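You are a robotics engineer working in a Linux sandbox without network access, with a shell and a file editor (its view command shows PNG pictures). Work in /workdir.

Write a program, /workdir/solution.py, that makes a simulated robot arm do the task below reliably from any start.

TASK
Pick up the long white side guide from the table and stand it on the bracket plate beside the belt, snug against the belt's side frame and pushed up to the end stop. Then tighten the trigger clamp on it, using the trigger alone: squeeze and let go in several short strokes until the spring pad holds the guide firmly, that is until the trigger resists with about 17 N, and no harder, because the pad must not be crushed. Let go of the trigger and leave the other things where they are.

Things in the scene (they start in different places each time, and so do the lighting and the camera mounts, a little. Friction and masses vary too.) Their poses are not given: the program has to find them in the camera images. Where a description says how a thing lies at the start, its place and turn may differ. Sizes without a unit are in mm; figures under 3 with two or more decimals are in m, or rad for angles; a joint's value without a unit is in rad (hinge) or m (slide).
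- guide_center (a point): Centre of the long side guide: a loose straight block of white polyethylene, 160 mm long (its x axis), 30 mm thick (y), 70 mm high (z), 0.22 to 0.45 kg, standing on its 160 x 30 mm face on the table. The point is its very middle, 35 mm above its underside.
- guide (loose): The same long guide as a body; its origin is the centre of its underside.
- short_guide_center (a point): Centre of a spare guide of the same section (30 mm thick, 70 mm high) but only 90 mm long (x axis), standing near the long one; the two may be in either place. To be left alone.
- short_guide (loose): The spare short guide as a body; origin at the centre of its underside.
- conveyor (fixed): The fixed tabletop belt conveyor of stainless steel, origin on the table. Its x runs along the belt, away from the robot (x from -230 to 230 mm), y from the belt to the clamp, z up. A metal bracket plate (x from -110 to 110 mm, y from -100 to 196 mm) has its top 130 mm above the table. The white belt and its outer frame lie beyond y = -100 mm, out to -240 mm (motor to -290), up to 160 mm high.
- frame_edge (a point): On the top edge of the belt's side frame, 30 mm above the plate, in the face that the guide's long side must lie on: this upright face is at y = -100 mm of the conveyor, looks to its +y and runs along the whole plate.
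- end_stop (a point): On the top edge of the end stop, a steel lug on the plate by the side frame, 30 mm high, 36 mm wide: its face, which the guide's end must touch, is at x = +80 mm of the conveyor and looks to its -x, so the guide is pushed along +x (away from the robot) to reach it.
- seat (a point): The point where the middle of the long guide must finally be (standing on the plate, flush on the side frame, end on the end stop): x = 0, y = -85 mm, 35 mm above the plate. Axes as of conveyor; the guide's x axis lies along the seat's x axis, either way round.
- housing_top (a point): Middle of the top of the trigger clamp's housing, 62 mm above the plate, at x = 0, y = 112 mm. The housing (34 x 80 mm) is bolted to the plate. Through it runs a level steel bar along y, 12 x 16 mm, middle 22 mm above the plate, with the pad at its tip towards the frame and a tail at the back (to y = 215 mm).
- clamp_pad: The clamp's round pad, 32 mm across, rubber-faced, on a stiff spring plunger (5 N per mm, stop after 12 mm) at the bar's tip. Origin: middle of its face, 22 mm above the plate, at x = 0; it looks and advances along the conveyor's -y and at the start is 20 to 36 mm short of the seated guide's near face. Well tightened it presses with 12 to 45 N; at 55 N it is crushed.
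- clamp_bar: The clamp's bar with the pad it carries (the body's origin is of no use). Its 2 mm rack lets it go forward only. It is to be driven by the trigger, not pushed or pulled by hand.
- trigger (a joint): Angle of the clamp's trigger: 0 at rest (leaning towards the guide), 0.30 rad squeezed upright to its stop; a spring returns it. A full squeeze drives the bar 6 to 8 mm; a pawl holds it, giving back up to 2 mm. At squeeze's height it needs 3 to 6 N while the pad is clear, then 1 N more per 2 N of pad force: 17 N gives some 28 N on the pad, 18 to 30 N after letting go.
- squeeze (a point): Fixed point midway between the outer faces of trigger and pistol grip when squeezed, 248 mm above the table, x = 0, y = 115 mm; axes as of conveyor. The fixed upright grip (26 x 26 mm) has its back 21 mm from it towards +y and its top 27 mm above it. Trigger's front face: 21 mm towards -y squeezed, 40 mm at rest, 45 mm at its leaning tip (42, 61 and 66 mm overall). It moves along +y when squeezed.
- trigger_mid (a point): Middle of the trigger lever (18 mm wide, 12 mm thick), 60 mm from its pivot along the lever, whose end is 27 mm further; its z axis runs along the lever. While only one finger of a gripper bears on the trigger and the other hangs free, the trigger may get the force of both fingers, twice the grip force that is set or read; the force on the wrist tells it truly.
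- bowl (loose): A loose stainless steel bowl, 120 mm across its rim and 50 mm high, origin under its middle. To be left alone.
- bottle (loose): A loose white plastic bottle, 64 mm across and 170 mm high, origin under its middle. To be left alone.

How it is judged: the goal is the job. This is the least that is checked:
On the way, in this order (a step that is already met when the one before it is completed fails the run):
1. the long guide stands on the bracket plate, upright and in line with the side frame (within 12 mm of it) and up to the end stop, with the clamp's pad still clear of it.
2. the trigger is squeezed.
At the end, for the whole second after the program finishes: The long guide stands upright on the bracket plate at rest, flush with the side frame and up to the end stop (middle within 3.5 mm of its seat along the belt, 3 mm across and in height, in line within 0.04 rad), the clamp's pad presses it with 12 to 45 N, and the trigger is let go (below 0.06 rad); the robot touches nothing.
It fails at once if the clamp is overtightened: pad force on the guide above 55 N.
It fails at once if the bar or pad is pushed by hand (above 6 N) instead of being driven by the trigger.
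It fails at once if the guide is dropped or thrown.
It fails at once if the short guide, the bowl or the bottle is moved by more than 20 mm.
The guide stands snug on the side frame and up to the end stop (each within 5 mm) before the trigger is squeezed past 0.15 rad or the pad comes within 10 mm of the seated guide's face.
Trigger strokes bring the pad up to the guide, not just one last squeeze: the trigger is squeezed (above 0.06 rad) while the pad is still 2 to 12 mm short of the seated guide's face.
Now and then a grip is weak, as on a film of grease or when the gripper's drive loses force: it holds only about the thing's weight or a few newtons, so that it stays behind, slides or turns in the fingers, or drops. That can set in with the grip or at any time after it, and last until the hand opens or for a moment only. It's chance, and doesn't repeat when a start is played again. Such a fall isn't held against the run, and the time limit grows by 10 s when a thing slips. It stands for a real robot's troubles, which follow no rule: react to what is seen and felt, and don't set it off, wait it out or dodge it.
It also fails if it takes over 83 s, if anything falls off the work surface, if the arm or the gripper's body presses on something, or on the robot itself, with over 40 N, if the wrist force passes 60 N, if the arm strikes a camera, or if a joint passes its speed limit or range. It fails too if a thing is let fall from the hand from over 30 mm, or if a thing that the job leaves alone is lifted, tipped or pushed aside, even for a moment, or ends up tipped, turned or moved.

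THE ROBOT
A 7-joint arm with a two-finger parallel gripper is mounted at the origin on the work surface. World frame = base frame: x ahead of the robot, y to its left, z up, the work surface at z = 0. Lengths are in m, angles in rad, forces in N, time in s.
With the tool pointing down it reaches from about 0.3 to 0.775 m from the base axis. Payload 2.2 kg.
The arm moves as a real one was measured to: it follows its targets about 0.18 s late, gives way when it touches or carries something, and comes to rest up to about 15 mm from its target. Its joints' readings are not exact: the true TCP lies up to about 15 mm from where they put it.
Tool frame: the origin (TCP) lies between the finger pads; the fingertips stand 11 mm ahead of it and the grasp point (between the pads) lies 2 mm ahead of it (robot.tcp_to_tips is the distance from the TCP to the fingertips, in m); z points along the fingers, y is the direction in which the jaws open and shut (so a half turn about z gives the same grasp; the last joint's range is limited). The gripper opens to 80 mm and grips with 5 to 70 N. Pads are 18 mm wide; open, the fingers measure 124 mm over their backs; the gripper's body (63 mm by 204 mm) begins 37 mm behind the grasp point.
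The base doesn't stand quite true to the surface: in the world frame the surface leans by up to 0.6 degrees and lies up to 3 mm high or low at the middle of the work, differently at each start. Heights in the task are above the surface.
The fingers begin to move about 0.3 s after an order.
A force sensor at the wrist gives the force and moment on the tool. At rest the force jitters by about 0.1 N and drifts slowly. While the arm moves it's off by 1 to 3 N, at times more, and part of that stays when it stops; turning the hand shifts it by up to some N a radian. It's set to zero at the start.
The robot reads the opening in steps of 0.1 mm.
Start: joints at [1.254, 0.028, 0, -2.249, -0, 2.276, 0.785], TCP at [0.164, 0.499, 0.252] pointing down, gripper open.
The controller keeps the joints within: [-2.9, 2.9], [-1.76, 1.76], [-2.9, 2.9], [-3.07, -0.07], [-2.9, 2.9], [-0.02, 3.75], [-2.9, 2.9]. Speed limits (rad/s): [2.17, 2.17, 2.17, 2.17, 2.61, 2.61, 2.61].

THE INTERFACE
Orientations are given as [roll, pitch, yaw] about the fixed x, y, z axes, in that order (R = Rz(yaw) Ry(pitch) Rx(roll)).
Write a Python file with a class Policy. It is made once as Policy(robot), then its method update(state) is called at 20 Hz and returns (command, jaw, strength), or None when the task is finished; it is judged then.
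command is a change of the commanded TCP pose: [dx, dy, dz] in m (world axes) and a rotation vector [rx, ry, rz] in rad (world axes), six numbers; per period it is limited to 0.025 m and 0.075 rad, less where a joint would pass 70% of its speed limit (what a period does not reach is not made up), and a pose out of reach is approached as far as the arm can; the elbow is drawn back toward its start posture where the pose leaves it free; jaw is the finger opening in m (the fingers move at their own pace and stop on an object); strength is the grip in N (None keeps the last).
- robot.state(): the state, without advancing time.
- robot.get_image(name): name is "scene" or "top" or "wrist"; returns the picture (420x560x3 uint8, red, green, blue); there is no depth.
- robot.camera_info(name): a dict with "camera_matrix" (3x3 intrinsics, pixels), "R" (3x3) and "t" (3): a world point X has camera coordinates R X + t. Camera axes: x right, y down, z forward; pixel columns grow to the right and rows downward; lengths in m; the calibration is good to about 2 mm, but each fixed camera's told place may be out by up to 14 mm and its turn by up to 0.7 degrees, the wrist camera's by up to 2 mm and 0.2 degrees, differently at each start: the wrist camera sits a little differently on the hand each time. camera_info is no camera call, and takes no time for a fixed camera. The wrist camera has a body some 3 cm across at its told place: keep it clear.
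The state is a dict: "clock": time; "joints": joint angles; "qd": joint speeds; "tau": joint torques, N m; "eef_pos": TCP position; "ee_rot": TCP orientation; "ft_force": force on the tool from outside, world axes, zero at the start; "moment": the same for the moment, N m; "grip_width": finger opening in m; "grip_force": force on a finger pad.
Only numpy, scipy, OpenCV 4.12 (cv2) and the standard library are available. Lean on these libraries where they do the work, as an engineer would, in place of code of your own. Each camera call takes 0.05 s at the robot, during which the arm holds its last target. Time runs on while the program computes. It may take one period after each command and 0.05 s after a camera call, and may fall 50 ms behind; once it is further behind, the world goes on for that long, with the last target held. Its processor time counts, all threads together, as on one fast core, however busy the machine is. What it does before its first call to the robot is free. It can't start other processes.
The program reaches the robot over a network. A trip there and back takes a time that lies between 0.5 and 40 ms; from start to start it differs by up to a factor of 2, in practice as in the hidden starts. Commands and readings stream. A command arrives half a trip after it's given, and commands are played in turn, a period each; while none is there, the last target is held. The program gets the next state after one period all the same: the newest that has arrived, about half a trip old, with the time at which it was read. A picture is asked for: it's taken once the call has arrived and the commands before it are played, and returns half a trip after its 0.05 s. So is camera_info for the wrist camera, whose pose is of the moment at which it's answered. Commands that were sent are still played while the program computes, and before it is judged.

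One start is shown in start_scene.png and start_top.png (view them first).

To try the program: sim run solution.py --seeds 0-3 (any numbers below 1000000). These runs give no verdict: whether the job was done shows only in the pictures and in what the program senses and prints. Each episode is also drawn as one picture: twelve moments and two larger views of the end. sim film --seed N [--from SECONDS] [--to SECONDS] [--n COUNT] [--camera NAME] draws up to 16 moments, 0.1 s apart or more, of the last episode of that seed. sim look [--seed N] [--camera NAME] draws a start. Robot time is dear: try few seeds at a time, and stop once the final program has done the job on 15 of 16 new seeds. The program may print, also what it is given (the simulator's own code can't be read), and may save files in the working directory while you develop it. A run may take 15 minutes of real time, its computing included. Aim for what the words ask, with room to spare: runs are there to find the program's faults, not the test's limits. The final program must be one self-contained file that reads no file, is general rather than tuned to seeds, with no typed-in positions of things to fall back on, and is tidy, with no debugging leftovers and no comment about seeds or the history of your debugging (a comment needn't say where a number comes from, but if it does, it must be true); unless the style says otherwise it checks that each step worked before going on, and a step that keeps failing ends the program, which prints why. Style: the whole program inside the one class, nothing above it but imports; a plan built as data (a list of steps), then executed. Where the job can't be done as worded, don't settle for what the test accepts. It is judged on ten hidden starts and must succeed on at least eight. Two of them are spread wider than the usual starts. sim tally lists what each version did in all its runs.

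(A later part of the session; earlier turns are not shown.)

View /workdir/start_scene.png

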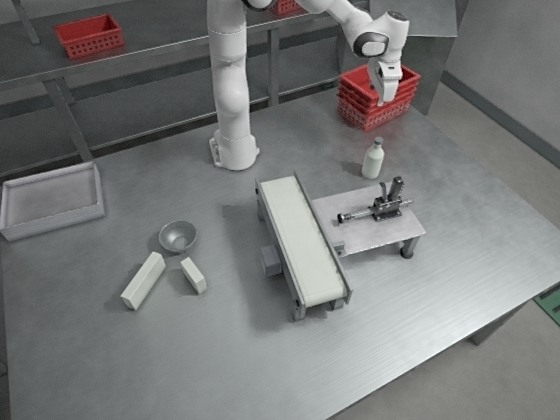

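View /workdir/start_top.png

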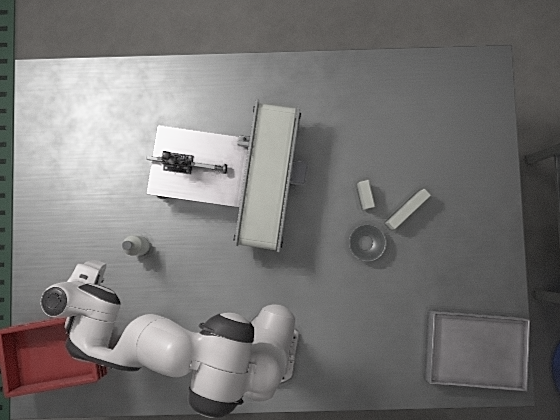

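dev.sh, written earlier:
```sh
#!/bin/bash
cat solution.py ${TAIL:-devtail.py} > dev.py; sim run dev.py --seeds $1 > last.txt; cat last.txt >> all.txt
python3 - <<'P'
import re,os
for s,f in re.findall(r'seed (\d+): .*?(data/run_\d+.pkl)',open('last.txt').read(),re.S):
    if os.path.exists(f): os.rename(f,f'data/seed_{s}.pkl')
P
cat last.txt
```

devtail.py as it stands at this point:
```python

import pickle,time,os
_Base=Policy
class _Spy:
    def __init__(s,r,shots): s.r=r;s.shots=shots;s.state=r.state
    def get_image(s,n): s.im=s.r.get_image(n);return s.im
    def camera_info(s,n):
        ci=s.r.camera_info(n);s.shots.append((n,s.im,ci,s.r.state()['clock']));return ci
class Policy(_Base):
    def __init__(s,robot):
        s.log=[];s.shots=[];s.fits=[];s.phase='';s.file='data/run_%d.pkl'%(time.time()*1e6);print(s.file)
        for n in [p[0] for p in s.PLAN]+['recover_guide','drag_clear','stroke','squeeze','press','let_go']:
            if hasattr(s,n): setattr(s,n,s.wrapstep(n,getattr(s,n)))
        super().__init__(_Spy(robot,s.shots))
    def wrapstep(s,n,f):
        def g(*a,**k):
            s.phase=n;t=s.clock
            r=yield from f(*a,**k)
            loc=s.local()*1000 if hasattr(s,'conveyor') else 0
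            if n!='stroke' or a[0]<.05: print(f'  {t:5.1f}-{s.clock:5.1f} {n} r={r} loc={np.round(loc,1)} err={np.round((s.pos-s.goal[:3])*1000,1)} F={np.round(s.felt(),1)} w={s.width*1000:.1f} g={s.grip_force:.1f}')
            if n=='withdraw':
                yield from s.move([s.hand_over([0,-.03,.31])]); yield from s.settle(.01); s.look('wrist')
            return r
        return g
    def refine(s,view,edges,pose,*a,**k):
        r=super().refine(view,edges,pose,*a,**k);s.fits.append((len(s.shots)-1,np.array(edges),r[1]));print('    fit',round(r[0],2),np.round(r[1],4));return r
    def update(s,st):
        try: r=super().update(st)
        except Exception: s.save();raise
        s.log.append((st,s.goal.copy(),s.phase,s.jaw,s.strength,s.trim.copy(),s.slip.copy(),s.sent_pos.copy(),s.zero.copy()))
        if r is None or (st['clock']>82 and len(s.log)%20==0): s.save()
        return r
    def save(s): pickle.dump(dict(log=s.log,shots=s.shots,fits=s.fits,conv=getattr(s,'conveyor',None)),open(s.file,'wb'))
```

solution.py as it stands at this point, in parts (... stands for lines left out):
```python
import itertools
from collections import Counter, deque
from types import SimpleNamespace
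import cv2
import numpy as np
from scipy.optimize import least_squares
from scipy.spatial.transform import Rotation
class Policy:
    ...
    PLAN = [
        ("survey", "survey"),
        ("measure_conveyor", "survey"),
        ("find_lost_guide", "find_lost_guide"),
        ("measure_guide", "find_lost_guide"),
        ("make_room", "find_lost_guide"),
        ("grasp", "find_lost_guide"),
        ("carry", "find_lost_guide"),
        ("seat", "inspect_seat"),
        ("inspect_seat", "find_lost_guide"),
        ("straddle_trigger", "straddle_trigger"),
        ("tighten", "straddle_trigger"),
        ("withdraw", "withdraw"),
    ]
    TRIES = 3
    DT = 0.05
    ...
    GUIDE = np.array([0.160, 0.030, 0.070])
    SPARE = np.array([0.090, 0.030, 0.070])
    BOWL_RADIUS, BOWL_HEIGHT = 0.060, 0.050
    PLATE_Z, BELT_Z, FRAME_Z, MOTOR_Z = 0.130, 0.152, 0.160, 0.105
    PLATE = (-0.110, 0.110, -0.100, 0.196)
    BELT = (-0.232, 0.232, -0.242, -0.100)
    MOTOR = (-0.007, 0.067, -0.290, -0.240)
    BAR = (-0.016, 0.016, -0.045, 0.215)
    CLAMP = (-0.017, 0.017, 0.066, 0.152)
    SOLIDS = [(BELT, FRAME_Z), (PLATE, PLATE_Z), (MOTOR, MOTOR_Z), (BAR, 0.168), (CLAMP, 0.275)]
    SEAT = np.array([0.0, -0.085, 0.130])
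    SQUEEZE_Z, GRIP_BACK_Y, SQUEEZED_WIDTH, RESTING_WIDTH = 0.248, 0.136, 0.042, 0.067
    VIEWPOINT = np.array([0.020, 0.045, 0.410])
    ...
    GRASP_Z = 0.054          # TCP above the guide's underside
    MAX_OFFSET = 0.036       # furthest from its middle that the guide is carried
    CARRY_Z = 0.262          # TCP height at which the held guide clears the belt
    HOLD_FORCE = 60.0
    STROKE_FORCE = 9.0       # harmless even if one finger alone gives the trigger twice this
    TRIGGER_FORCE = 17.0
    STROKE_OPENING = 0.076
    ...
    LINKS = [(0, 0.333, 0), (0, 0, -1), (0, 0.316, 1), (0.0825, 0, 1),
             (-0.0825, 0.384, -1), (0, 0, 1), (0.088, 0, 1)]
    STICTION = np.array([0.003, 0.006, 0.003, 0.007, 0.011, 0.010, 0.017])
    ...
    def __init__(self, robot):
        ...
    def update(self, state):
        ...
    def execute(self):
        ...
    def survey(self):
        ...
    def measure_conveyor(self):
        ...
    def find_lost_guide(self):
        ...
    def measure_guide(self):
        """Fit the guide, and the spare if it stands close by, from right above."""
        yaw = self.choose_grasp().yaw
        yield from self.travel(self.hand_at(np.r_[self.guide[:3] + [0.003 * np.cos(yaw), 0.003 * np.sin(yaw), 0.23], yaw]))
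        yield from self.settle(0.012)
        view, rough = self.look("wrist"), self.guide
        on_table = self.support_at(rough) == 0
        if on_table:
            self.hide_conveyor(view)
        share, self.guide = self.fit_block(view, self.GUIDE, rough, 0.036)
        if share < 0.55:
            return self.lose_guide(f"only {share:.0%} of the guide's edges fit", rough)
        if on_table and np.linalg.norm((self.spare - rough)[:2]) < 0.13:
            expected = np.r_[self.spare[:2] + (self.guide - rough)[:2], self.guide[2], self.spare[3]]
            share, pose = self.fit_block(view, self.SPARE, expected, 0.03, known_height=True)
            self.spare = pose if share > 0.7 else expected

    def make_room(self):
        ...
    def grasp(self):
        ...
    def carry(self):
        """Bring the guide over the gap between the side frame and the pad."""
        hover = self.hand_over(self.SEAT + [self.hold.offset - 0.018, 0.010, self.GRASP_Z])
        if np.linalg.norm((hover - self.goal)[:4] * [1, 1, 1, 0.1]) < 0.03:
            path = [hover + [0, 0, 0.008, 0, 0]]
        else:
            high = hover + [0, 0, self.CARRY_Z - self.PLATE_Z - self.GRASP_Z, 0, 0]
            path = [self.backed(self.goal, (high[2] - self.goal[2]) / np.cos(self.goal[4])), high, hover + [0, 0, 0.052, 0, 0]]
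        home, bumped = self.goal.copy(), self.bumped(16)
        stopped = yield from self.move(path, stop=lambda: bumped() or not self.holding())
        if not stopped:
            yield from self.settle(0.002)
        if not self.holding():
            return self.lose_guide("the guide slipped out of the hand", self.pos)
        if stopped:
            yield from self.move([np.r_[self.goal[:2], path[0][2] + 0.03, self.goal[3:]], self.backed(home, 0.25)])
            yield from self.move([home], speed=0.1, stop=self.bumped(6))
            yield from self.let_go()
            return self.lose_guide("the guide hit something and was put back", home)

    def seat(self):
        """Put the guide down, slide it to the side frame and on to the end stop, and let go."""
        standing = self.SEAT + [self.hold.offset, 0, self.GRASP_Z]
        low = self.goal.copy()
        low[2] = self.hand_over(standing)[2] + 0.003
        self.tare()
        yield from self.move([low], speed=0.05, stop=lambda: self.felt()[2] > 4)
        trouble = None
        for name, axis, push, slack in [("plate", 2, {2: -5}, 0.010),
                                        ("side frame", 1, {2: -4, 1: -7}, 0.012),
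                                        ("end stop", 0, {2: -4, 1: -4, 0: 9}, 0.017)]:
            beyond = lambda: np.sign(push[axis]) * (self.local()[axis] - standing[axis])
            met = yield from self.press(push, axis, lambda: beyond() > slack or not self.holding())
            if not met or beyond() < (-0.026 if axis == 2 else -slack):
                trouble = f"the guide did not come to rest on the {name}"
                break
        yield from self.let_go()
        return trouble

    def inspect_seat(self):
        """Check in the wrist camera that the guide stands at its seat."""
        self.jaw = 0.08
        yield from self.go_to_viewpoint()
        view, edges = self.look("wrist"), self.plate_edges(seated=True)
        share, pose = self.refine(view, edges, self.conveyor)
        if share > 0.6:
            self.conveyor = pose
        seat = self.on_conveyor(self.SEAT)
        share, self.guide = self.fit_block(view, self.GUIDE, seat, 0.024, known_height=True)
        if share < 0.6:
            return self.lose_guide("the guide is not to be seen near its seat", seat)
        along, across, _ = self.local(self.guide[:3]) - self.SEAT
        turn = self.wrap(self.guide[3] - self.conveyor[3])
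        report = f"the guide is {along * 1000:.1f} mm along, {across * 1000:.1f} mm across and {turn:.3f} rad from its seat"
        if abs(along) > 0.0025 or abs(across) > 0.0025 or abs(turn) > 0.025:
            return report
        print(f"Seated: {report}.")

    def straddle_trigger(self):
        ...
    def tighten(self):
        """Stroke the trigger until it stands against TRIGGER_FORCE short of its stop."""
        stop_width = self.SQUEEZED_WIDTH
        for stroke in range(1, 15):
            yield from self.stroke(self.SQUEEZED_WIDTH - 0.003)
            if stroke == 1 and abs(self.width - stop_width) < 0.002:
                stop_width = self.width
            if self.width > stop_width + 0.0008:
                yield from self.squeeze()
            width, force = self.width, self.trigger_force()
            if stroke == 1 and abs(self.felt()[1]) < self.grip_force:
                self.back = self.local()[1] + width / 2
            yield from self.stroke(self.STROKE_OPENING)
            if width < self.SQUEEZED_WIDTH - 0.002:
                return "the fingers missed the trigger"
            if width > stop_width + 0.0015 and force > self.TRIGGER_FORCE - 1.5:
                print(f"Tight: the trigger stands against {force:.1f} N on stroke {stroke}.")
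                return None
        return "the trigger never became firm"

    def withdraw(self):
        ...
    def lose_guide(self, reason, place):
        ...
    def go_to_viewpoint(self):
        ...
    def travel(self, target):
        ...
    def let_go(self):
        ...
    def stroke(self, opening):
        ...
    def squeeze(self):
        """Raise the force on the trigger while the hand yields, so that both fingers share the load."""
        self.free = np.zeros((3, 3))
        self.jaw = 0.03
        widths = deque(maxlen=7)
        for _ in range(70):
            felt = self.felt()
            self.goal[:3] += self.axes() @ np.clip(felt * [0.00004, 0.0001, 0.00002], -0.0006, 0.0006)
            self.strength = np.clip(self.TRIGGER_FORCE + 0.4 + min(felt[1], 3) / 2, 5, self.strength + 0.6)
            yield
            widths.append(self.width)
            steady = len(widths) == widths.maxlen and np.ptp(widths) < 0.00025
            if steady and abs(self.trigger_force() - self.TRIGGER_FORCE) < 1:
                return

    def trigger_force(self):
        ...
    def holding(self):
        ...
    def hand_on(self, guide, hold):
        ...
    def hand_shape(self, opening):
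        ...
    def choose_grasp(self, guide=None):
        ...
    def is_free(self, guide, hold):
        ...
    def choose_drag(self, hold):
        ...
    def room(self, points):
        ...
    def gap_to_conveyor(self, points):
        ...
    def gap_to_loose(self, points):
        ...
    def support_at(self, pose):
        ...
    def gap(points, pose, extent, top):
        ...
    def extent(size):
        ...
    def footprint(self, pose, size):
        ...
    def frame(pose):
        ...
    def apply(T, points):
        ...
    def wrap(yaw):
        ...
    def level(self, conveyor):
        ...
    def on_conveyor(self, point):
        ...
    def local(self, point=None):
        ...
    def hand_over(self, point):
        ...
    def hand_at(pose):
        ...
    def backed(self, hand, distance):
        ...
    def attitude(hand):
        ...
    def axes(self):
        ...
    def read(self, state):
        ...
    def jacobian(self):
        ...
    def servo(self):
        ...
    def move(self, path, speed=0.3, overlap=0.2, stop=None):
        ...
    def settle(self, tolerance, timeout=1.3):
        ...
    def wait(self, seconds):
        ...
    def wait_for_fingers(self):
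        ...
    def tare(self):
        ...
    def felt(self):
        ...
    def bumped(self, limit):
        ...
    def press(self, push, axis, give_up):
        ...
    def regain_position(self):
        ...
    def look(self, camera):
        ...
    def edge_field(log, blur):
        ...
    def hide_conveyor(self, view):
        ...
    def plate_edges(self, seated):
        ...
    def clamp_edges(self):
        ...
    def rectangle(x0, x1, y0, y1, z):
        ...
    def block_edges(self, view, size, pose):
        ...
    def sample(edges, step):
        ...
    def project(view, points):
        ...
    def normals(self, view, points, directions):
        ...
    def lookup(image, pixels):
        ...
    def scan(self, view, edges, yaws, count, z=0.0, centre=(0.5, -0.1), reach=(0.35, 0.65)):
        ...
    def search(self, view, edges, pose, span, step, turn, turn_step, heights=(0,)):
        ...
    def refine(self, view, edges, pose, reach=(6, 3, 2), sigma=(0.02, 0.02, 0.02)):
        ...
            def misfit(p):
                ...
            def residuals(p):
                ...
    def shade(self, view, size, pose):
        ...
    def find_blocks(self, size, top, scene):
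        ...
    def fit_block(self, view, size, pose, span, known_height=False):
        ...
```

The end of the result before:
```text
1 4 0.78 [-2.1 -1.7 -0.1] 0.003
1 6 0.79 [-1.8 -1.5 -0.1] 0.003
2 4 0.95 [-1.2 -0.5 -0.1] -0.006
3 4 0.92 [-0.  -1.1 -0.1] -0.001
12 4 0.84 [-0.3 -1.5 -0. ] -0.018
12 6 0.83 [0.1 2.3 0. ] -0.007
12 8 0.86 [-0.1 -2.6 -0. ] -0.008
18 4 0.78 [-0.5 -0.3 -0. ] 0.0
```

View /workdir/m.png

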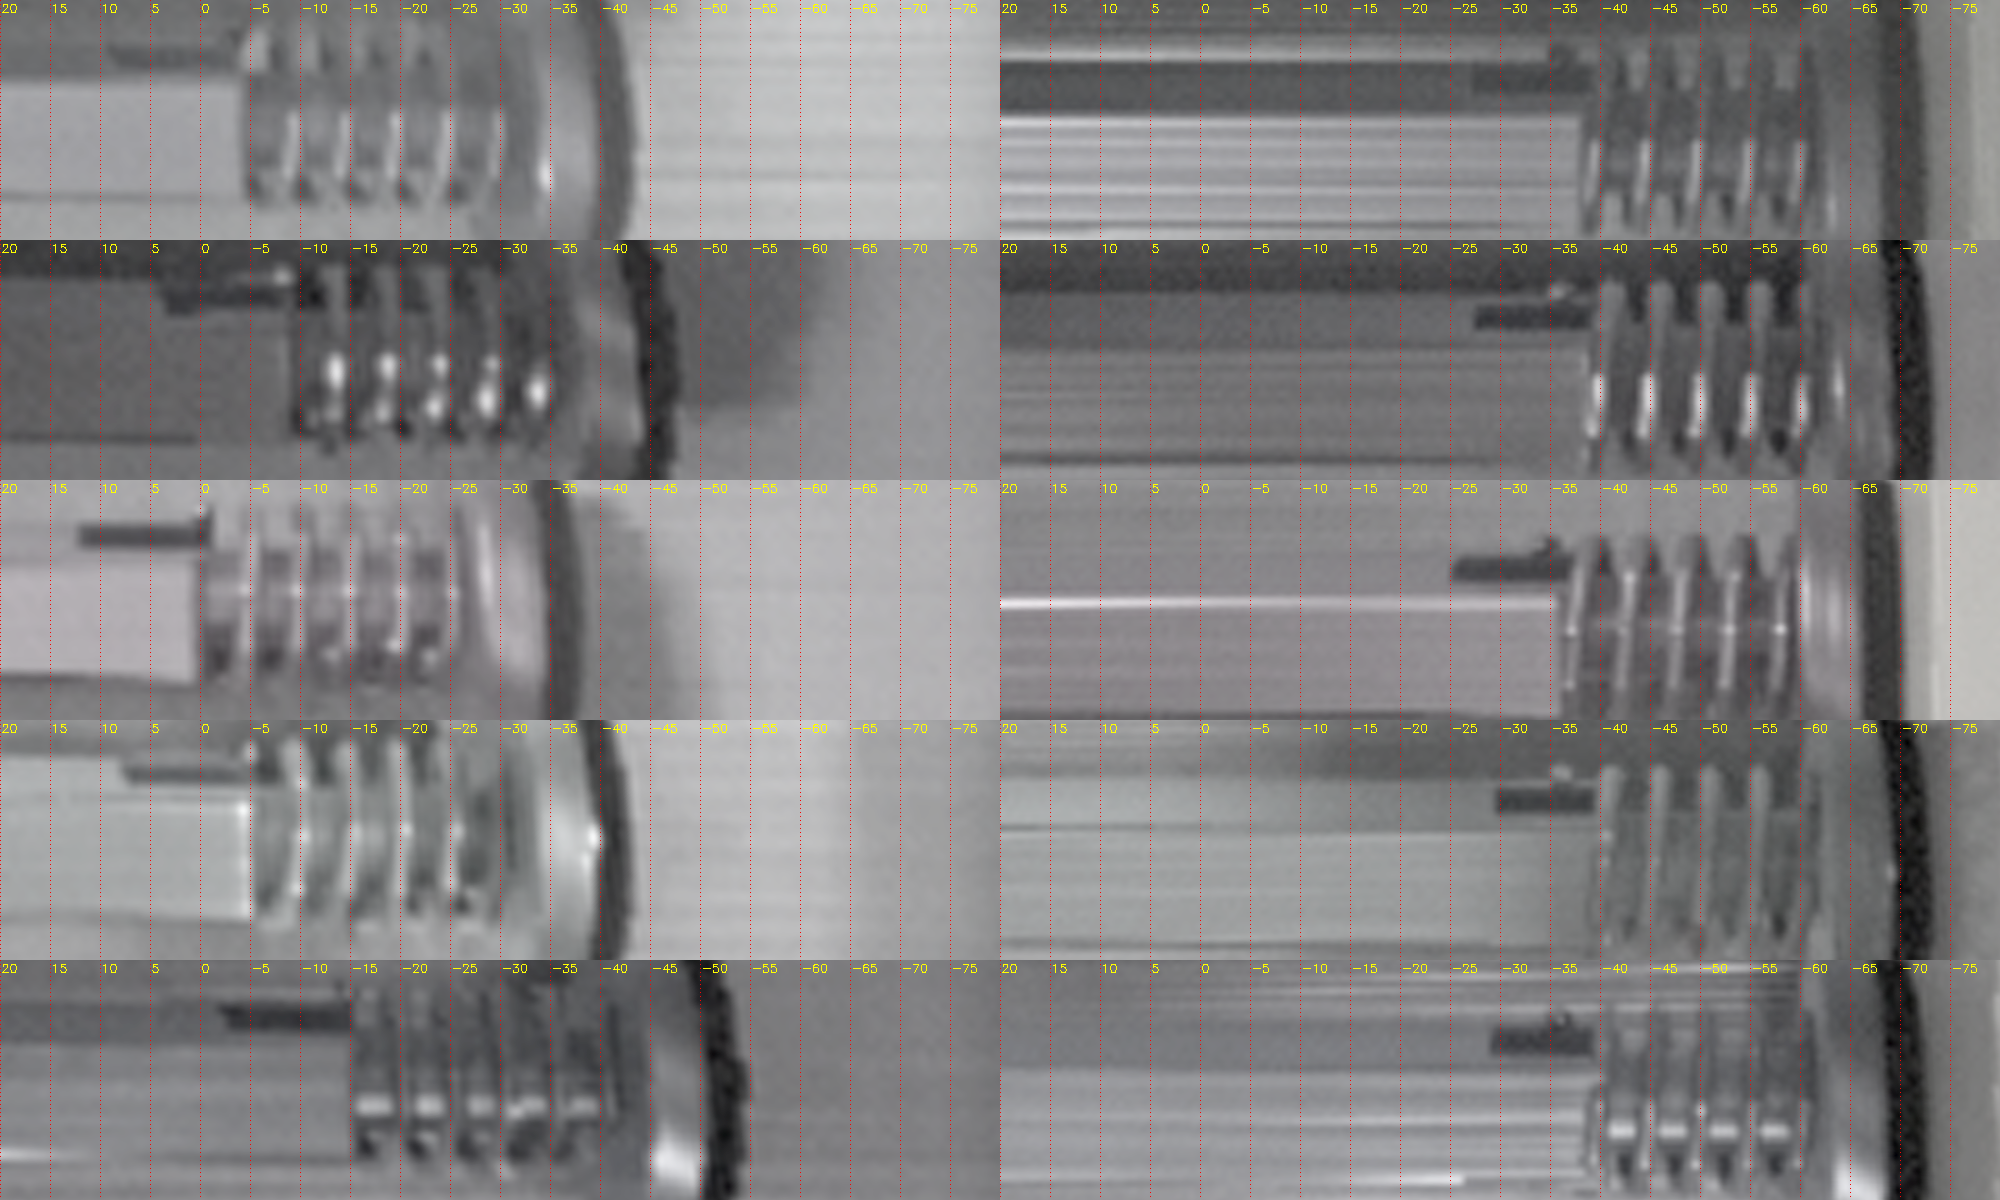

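```bash
cd /workdir; python3 - <<'E'
s=open('solution.py').read()
def rep(a,b):
    global s
    assert a in s,a
    s=s.replace(a,b)
rep('''            self.strength = np.clip(self.TRIGGER_FORCE + 0.4 + min(felt[1], 3) / 2, 5, self.strength + 0.6)
''','''            lacking = self.TRIGGER_FORCE + 0.3 - self.trigger_force()
            self.strength = np.clip(self.strength + min(0.35 * lacking, 0.6), 5, self.TRIGGER_FORCE + 3)
''')
rep("abs(self.trigger_force() - self.TRIGGER_FORCE) < 1:","abs(lacking) < 0.4:")
rep("force > self.TRIGGER_FORCE - 1.5","force > self.TRIGGER_FORCE - 1")
rep("[self.hold.offset - 0.018, 0.010,","[self.hold.offset - 0.023, 0.012,")
rep("0: 9}, 0.017)","0: 9}, 0.019)")
rep("if abs(along) > 0.0025 or abs(across) > 0.0025 or abs(turn) > 0.025:","if abs(along) > 0.003 or not -0.005 < across < 0.003 or abs(turn) > 0.03:")
rep('''        on_table = self.support_at(rough) == 0
        if on_table:
            self.hide_conveyor(view)
        share, self.guide = self.fit_block(view, self.GUIDE, rough, 0.036)
''','''        on_table = self.support_at(rough) == 0
        if on_table:
            self.hide_conveyor(view)
        share, self.guide = self.fit_block(view, self.GUIDE, rough, 0.036, self.support_at(rough) == self.PLATE_Z)
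''')
open('solution.py','w').write(s)
s=open('devtail.py').read()
rep("s.hand_over([0,-.03,.31])","s.hand_over([.014,-.04,.30])")
rep("            return r\n","            if n=='carry' and r is None: s.look('wrist')\n            return r\n")
rep("if n!='stroke' or a[0]<.05:","if n not in('stroke','survey','let_go') and not(n in('find_lost_guide','make_room') and s.clock==t):")
open('devtail.py','w').write(s)
E
./dev.sh 0,11,60,73
```

```text
seed 0: ran (58.33 s, 1.49 s of it while the program computed)
  peaks (forces smoothed over 0.04 s; joint_speed as a share of its limit): {'wrist_N': 10.5, 'joint_speed': 0.34}
  printed:
    data/run_1799224885855010.pkl
        fit 0.92 [ 0.6222  0.0379  0.0132 -0.2775 -0.0042 -0.019 ]
        0.0-  4.6 measure_conveyor r=None loc=[ 18.6  56.2 395.4] err=[-0.7  3.4 -1.3] F=[ 0.7 -0.1 -0.2] w=80.1 g=0.0
        fit 0.89 [ 6.5460e-01 -2.3730e-01  1.0500e-02  1.4328e+00  2.0000e-04 -9.0000e-04]
        4.6-  7.4 measure_guide r=None loc=[ 115.3 -255.2  227. ] err=[2.7 5.8 0.3] F=[ 0.3 -1.  -0.1] w=80.1 g=0.0
        7.4- 13.1 grasp r=None loc=[ 115.6 -321.2   46.1] err=[-1.   0.5 -1.6] F=[-0.7  0.4 -0.3] w=29.6 g=59.8
        fit 1.0 [ 6.4440e-01 -3.2670e-01  9.3000e-03  1.4307e+00 -1.1000e-03  3.0000e-04]
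       16.7- 18.8 measure_guide r=None loc=[ 126.2 -353.7  223.7] err=[ 0.7 -3.5  0.3] F=[ 0.6  0.  -0.1] w=50.0 g=0.0
        7.4- 18.8 make_room r=None loc=[ 126.2 -353.7  223.7] err=[ 0.7 -3.5  0.3] F=[ 0.6  0.  -0.1] w=50.0 g=0.0
       18.8- 22.8 grasp r=None loc=[ 122.4 -345.3   48.3] err=[ 0.1 -0.6  2.1] F=[-0.8  0.   1.2] w=29.6 g=59.8
       22.8- 27.2 carry r=None loc=[-19.7 -74.9 234.3] err=[ 1.7 -2.3 -1.6] F=[ 1.4  0.6 -4.7] w=29.6 g=59.8
       28.8- 29.9 press r=True loc=[-22.6 -73.3 182.1] err=[ 0.3 -0.4  7.5] F=[-0.9  0.4  4.2] w=29.6 g=59.8
       29.9- 31.3 press r=True loc=[-20.  -83.2 182.1] err=[ 6.3 11.1  4.8] F=[-0.5  6.   4.2] w=29.6 g=59.8
       31.3- 33.5 press r=True loc=[ -1.1 -83.5 183.2] err=[-15.3  12.9   6.5] F=[-7.7  4.   5.3] w=29.6 g=59.9
       27.2- 35.1 seat r=None loc=[  1.1 -82.4 219.3] err=[  1.8   0.9 -13.9] F=[ 0.1 -0.4  2.7] w=50.0 g=0.0
        fit 0.98 [ 0.6228  0.0367  0.0122 -0.2803 -0.0072 -0.0202]
        fit 0.85 [ 0.5955 -0.0429  0.1426 -0.2684 -0.0073 -0.0202]
    Seated: the guide is -1.5 mm along, 0.0 mm across and 0.012 rad from its seat.
       35.1- 37.3 inspect_seat r=None loc=[ 19.   40.9 411.3] err=[-1.6 -3.6  0.1] F=[-0.  -0.3  4. ] w=80.1 g=0.0
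        fit 0.84 [ 0.6232  0.0389  0.0142 -0.2717 -0.0078 -0.0206]
       37.3- 42.9 straddle_trigger r=None loc=[2.000e-01 1.025e+02 2.470e+02] err=[ 0.2 -0.1 -1. ] F=[ 0.1  0.2 -0.2] w=80.1 g=0.0
       49.0- 49.8 squeeze r=None loc=[ -1.4 115.6 248.5] err=[-4.7 -1.5  0.5] F=[2.9 0.7 0.1] w=41.6 g=17.5
       51.3- 52.7 squeeze r=None loc=[ -0.9 113.  249.3] err=[-6.9 -1.2  1. ] F=[3.9 0.  1.2] w=46.9 g=17.5
    Tight: the trigger stands against 17.5 N on stroke 5.
       42.9- 53.4 tighten r=None loc=[  1.5 102.2 246.1] err=[ 1.7  0.4 -1.9] F=[0. 0. 0.] w=74.4 g=0.0
       53.4- 55.3 withdraw r=None loc=[ -3.4  98.4 325.6] err=[-5.5 -1.  -2.5] F=[ 0.4 -0.3 -0. ] w=80.1 g=0.0
    Done at 56.9 s.
seed 11: ran (38.5 s, 2.07 s of it while the program computed)
  peaks (forces smoothed over 0.04 s; joint_speed as a share of its limit): {'wrist_N': 3.92, 'joint_speed': 0.46}
  printed:
    data/run_1799224886258004.pkl
        fit 0.95 [ 0.6084  0.0505  0.0066 -0.2718 -0.0122 -0.0245]
        0.0-  4.4 measure_conveyor r=None loc=[ -5.5  42.4 403.3] err=[-0.8  2.  -0.9] F=[-0.1  0.2 -0.1] w=80.1 g=0.0
        fit 1.0 [ 4.7130e-01 -2.9040e-01  1.9000e-03  2.5578e+00  5.0000e-04  3.8000e-03]
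        4.4-  6.8 measure_guide r=None loc=[ -28.8 -369.   225.3] err=[-5.3 -1.2 -0.9] F=[ 0.  -0.1 -0.5] w=80.1 g=0.0
        6.8- 14.0 grasp r=the fingers did not close on the guide loc=[ -39.2 -381.8   65.8] err=[  6.4   1.  -25.8] F=[ 0.3  1.2 -0.6] w=59.9 g=0.0
    14.0 s, grasp: the fingers did not close on the guide
       14.0- 16.7 find_lost_guide r=None loc=[  10.5 -367.7  391.7] err=[ 2.2  1.7 -3.7] F=[-0.4  0.3 -0.1] w=80.1 g=0.0
        fit 0.8 [ 4.7350e-01 -2.9220e-01  4.5000e-03  2.5433e+00  4.0000e-04  6.2000e-03]
       16.7- 18.5 measure_guide r=None loc=[ -36.2 -382.5  209.7] err=[-3.1 -5.4 -8.6] F=[-0.2 -0.3 -1.6] w=80.1 g=0.0
       18.5- 25.6 grasp r=the fingers did not close on the guide loc=[ -37.9 -381.4   74.6] err=[  3.   -1.1 -21.4] F=[-1.1 -0.6  0.1] w=58.0 g=0.0
    25.6 s, grasp: the fingers did not close on the guide
       25.6- 28.5 find_lost_guide r=None loc=[  14.3 -370.   394.5] err=[ 3.   0.2 -0.8] F=[-0.1  0.5 -0.2] w=80.1 g=0.0
        fit 0.87 [ 0.4731 -0.2925  0.0029  2.5464  0.0056  0.0116]
       28.5- 30.3 measure_guide r=None loc=[ -36.9 -387.   210.1] err=[-4.1 -5.8 -8.2] F=[-0.5 -0.  -0.6] w=80.1 g=0.0
       30.3- 37.2 grasp r=the fingers did not close on the guide loc=[ -38.8 -384.2   71.6] err=[  4.6   0.1 -21.1] F=[ 0.  -0.3 -0.3] w=59.9 g=0.0
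    37.2 s, grasp: the fingers did not close on the guide
    Giving up: grasp keeps failing.
seed 60: ran (33.73 s, 2.55 s of it while the program computed)
  peaks (forces smoothed over 0.04 s; joint_speed as a share of its limit): {'wrist_N': 27.17, 'joint_speed': 0.57}
  printed:
    data/run_1799224885837431.pkl
        fit 0.96 [ 0.5495 -0.0229  0.0091  0.3027 -0.0211 -0.0181]
        0.0-  4.8 measure_conveyor r=None loc=[ 31.3  45.7 400.6] err=[-0.9  1.2 -0.8] F=[-0.   0.  -0.2] w=80.1 g=0.0
        fit 0.96 [ 0.6186 -0.3648  0.0095  0.0243  0.0098 -0.0043]
        4.8-  7.8 measure_guide r=None loc=[ -20.9 -354.3  221.8] err=[ 1.3 -1.1 -1.1] F=[-0.6  0.3  0. ] w=80.1 g=0.0
        7.8- 13.4 grasp r=None loc=[ -37.3 -348.2   47.1] err=[-1.9 -0.2 -0.6] F=[ 0.   0.3 -2. ] w=29.7 g=32.9
       13.4- 17.9 carry r=None loc=[ 125.8 -213.1  259. ] err=[181.9 -88.2  28.6] F=[-0.1 -0.7 -0.1] w=29.7 g=32.9
       19.4- 20.9 press r=True loc=[ 147.8 -205.3  196.6] err=[202.1 -75.2  33.3] F=[-1.2 -0.1  4.2] w=29.7 g=32.9
       20.9- 21.0 press r=False loc=[ 147.8 -205.3  196.6] err=[201.8 -74.2  33.2] F=[-1.2 -0.   4.3] w=29.7 g=32.9
       17.9- 22.6 seat r=the guide did not come to rest on the side frame loc=[ 122.9 -277.3  233.1] err=[159.6 -24.7 -12.4] F=[-0.1  0.6  3.6] w=59.9 g=0.0
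    22.6 s, seat: the guide did not come to rest on the side frame
        fit 0.88 [ 0.5451 -0.0246  0.0048  0.3122 -0.0464 -0.002 ]
        fit 0.52 [ 0.5569 -0.1208  0.1386  0.3108 -0.0466 -0.002 ]
       22.6- 25.6 inspect_seat r=the guide is not to be seen near its seat loc=[164.7 -40.6 417.6] err=[161.9 -26.5   5.8] F=[0.2 0.2 1.9] w=80.1 g=0.0
    25.6 s, inspect_seat: the guide is not to be seen near its seat
       25.6- 28.0 find_lost_guide r=the guide lies on its side, and this program cannot stand it up loc=[ 153.9 -145.3  389. ] err=[122.7 -11.1  -4.3] F=[0.3 0.4 2.1] w=80.1 g=0.0
    28.0 s, find_lost_guide: the guide lies on its side, and this program cannot stand it up
       28.0- 29.9 find_lost_guide r=the guide lies on its side, and this program cannot stand it up loc=[ 153.5 -145.3  393.1] err=[122.3 -11.   -0.3] F=[0.1 0.1 2.1] w=80.1 g=0.0
    29.9 s, find_lost_guide: the guide lies on its side, and this program cannot stand it up
       29.9- 31.9 find_lost_guide r=the guide lies on its side, and this program cannot stand it up loc=[ 153.5 -145.3  393.3] err=[122.3 -11.   -0. ] F=[0.1 0.1 2.1] w=80.1 g=0.0
    31.9 s, find_lost_guide: the guide lies on its side, and this program cannot stand it up
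    Giving up: find_lost_guide keeps failing.
seed 73: ran (44.88 s, 3.62 s of it while the program computed)
  peaks (forces smoothed over 0.04 s; joint_speed as a share of its limit): {'wrist_N': 6.26, 'joint_speed': 0.46}
  printed:
    data/run_1799224885953019.pkl
        fit 0.71 [ 0.4997  0.0866  0.0039  0.2929 -0.0121  0.0253]
        0.0-  4.1 measure_conveyor r=None loc=[  3.6  46.8 405.7] err=[-1.8  3.3 -1.2] F=[-0.2  0.1 -0. ] w=80.1 g=0.0
        fit 0.99 [ 0.4621 -0.2577  0.0076  0.6471  0.0118  0.0098]
        4.1-  6.7 measure_guide r=None loc=[-128.  -310.9  226. ] err=[0.9 3.5 3. ] F=[ 0.1  0.3 -0.3] w=80.1 g=0.0
        6.7- 13.9 grasp r=the fingers did not close on the guide loc=[-162.1 -351.2   79.1] err=[ -0.9  -1.5 -16.3] F=[ 0.7 -0.4 -0.4] w=59.9 g=0.0
    13.9 s, grasp: the fingers did not close on the guide
       13.9- 15.7 find_lost_guide r=None loc=[-101.1 -324.3  400.7] err=[3.5 1.  7. ] F=[-0.2  0.3  0.4] w=80.1 g=0.0
        fit 0.79 [ 4.629e-01 -2.589e-01  9.700e-03  6.783e-01 -2.370e-02  5.000e-04]
       15.7- 17.5 measure_guide r=None loc=[-142.9 -328.1  214.8] err=[-0.3 -2.6 -7.7] F=[-0.5  0.1 -1.2] w=80.1 g=0.0
       17.5- 23.4 grasp r=the fingers did not close on the guide loc=[-161.4 -351.3   92.8] err=[ 0.2 -1.  -4.7] F=[1.6 0.9 1.9] w=59.9 g=0.0
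    23.4 s, grasp: the fingers did not close on the guide
       23.4- 25.2 find_lost_guide r=None loc=[-102.9 -322.   404.4] err=[ 2.5  2.4 10.8] F=[ 0.  -0.1  1.8] w=80.1 g=0.0
        fit 0.77 [ 0.4642 -0.2561  0.0227  0.7059  0.0055 -0.0044]
       25.2- 27.0 measure_guide r=None loc=[-141.4 -324.8  218.1] err=[-1.4 -1.3 -4.4] F=[-0.1 -0.1 -0.4] w=80.1 g=0.0
       27.0- 31.1 grasp r=None loc=[-166.8 -332.9   63.8] err=[-1.4 -1.  -0.8] F=[ 0.3 -0.  -1.2] w=33.6 g=55.2
       31.1- 34.8 carry r=None loc=[-57.8 -72.9 235.1] err=[-0.7  0.5 -0.9] F=[-0.2  0.  -0.8] w=33.6 g=55.0
       35.7- 36.0 press r=True loc=[-54.9 -71.8 223.8] err=[1.5 2.2 5.9] F=[-0.3  1.7  3.1] w=33.6 g=55.4
       34.8- 37.6 seat r=the guide did not come to rest on the plate loc=[-54.4 -75.3 256. ] err=[  3.7  -0.3 -17.9] F=[-0.   0.1  1.6] w=59.9 g=0.0
    37.6 s, seat: the guide did not come to rest on the plate
        fit 0.89 [ 0.5063  0.0822  0.0083  0.3028 -0.0248 -0.0101]
        fit 0.35 [ 0.5078  0.0261  0.1403  0.254  -0.0248 -0.0101]
       37.6- 39.6 inspect_seat r=the guide is not to be seen near its seat loc=[ 28.4  43.7 404.8] err=[-0.9 -2.5 -0.6] F=[ 0.2 -0.2  2.9] w=80.1 g=0.0
    39.6 s, inspect_seat: the guide is not to be seen near its seat
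       39.6- 40.9 find_lost_guide r=the guide lies on its side, and this program cannot stand it up loc=[ 42.  -96.8 395.4] err=[ 0.9 -5.1 -1.9] F=[ 0.5 -0.5  2.3] w=80.1 g=0.0
    40.9 s, find_lost_guide: the guide lies on its side, and this program cannot stand it up
       40.9- 42.0 find_lost_guide r=the guide lies on its side, and this program cannot stand it up loc=[ 44.  -91.7 397.3] err=[ 1.3  0.3 -0.1] F=[-0.1 -0.2  2.7] w=80.1 g=0.0
    42.0 s, find_lost_guide: the guide lies on its side, and this program cannot stand it up
       42.0- 42.8 find_lost_guide r=the guide lies on its side, and this program cannot stand it up loc=[ 44.3 -90.9 397.3] err=[ 1.2  1.2 -0.1] F=[-0.1 -0.   2.4] w=80.1 g=0.0
    42.8 s, find_lost_guide: the guide lies on its side, and this program cannot stand it up
    Giving up: find_lost_guide keeps failing.
seed 0 drawn, picture: /workdir/pics/film_96_0.png
seed 11 drawn, picture: /workdir/pics/film_96_11.png
seed 60 drawn, picture: /workdir/pics/film_96_60.png
seed 73 drawn, picture: /workdir/pics/film_96_73.png
4 run
```

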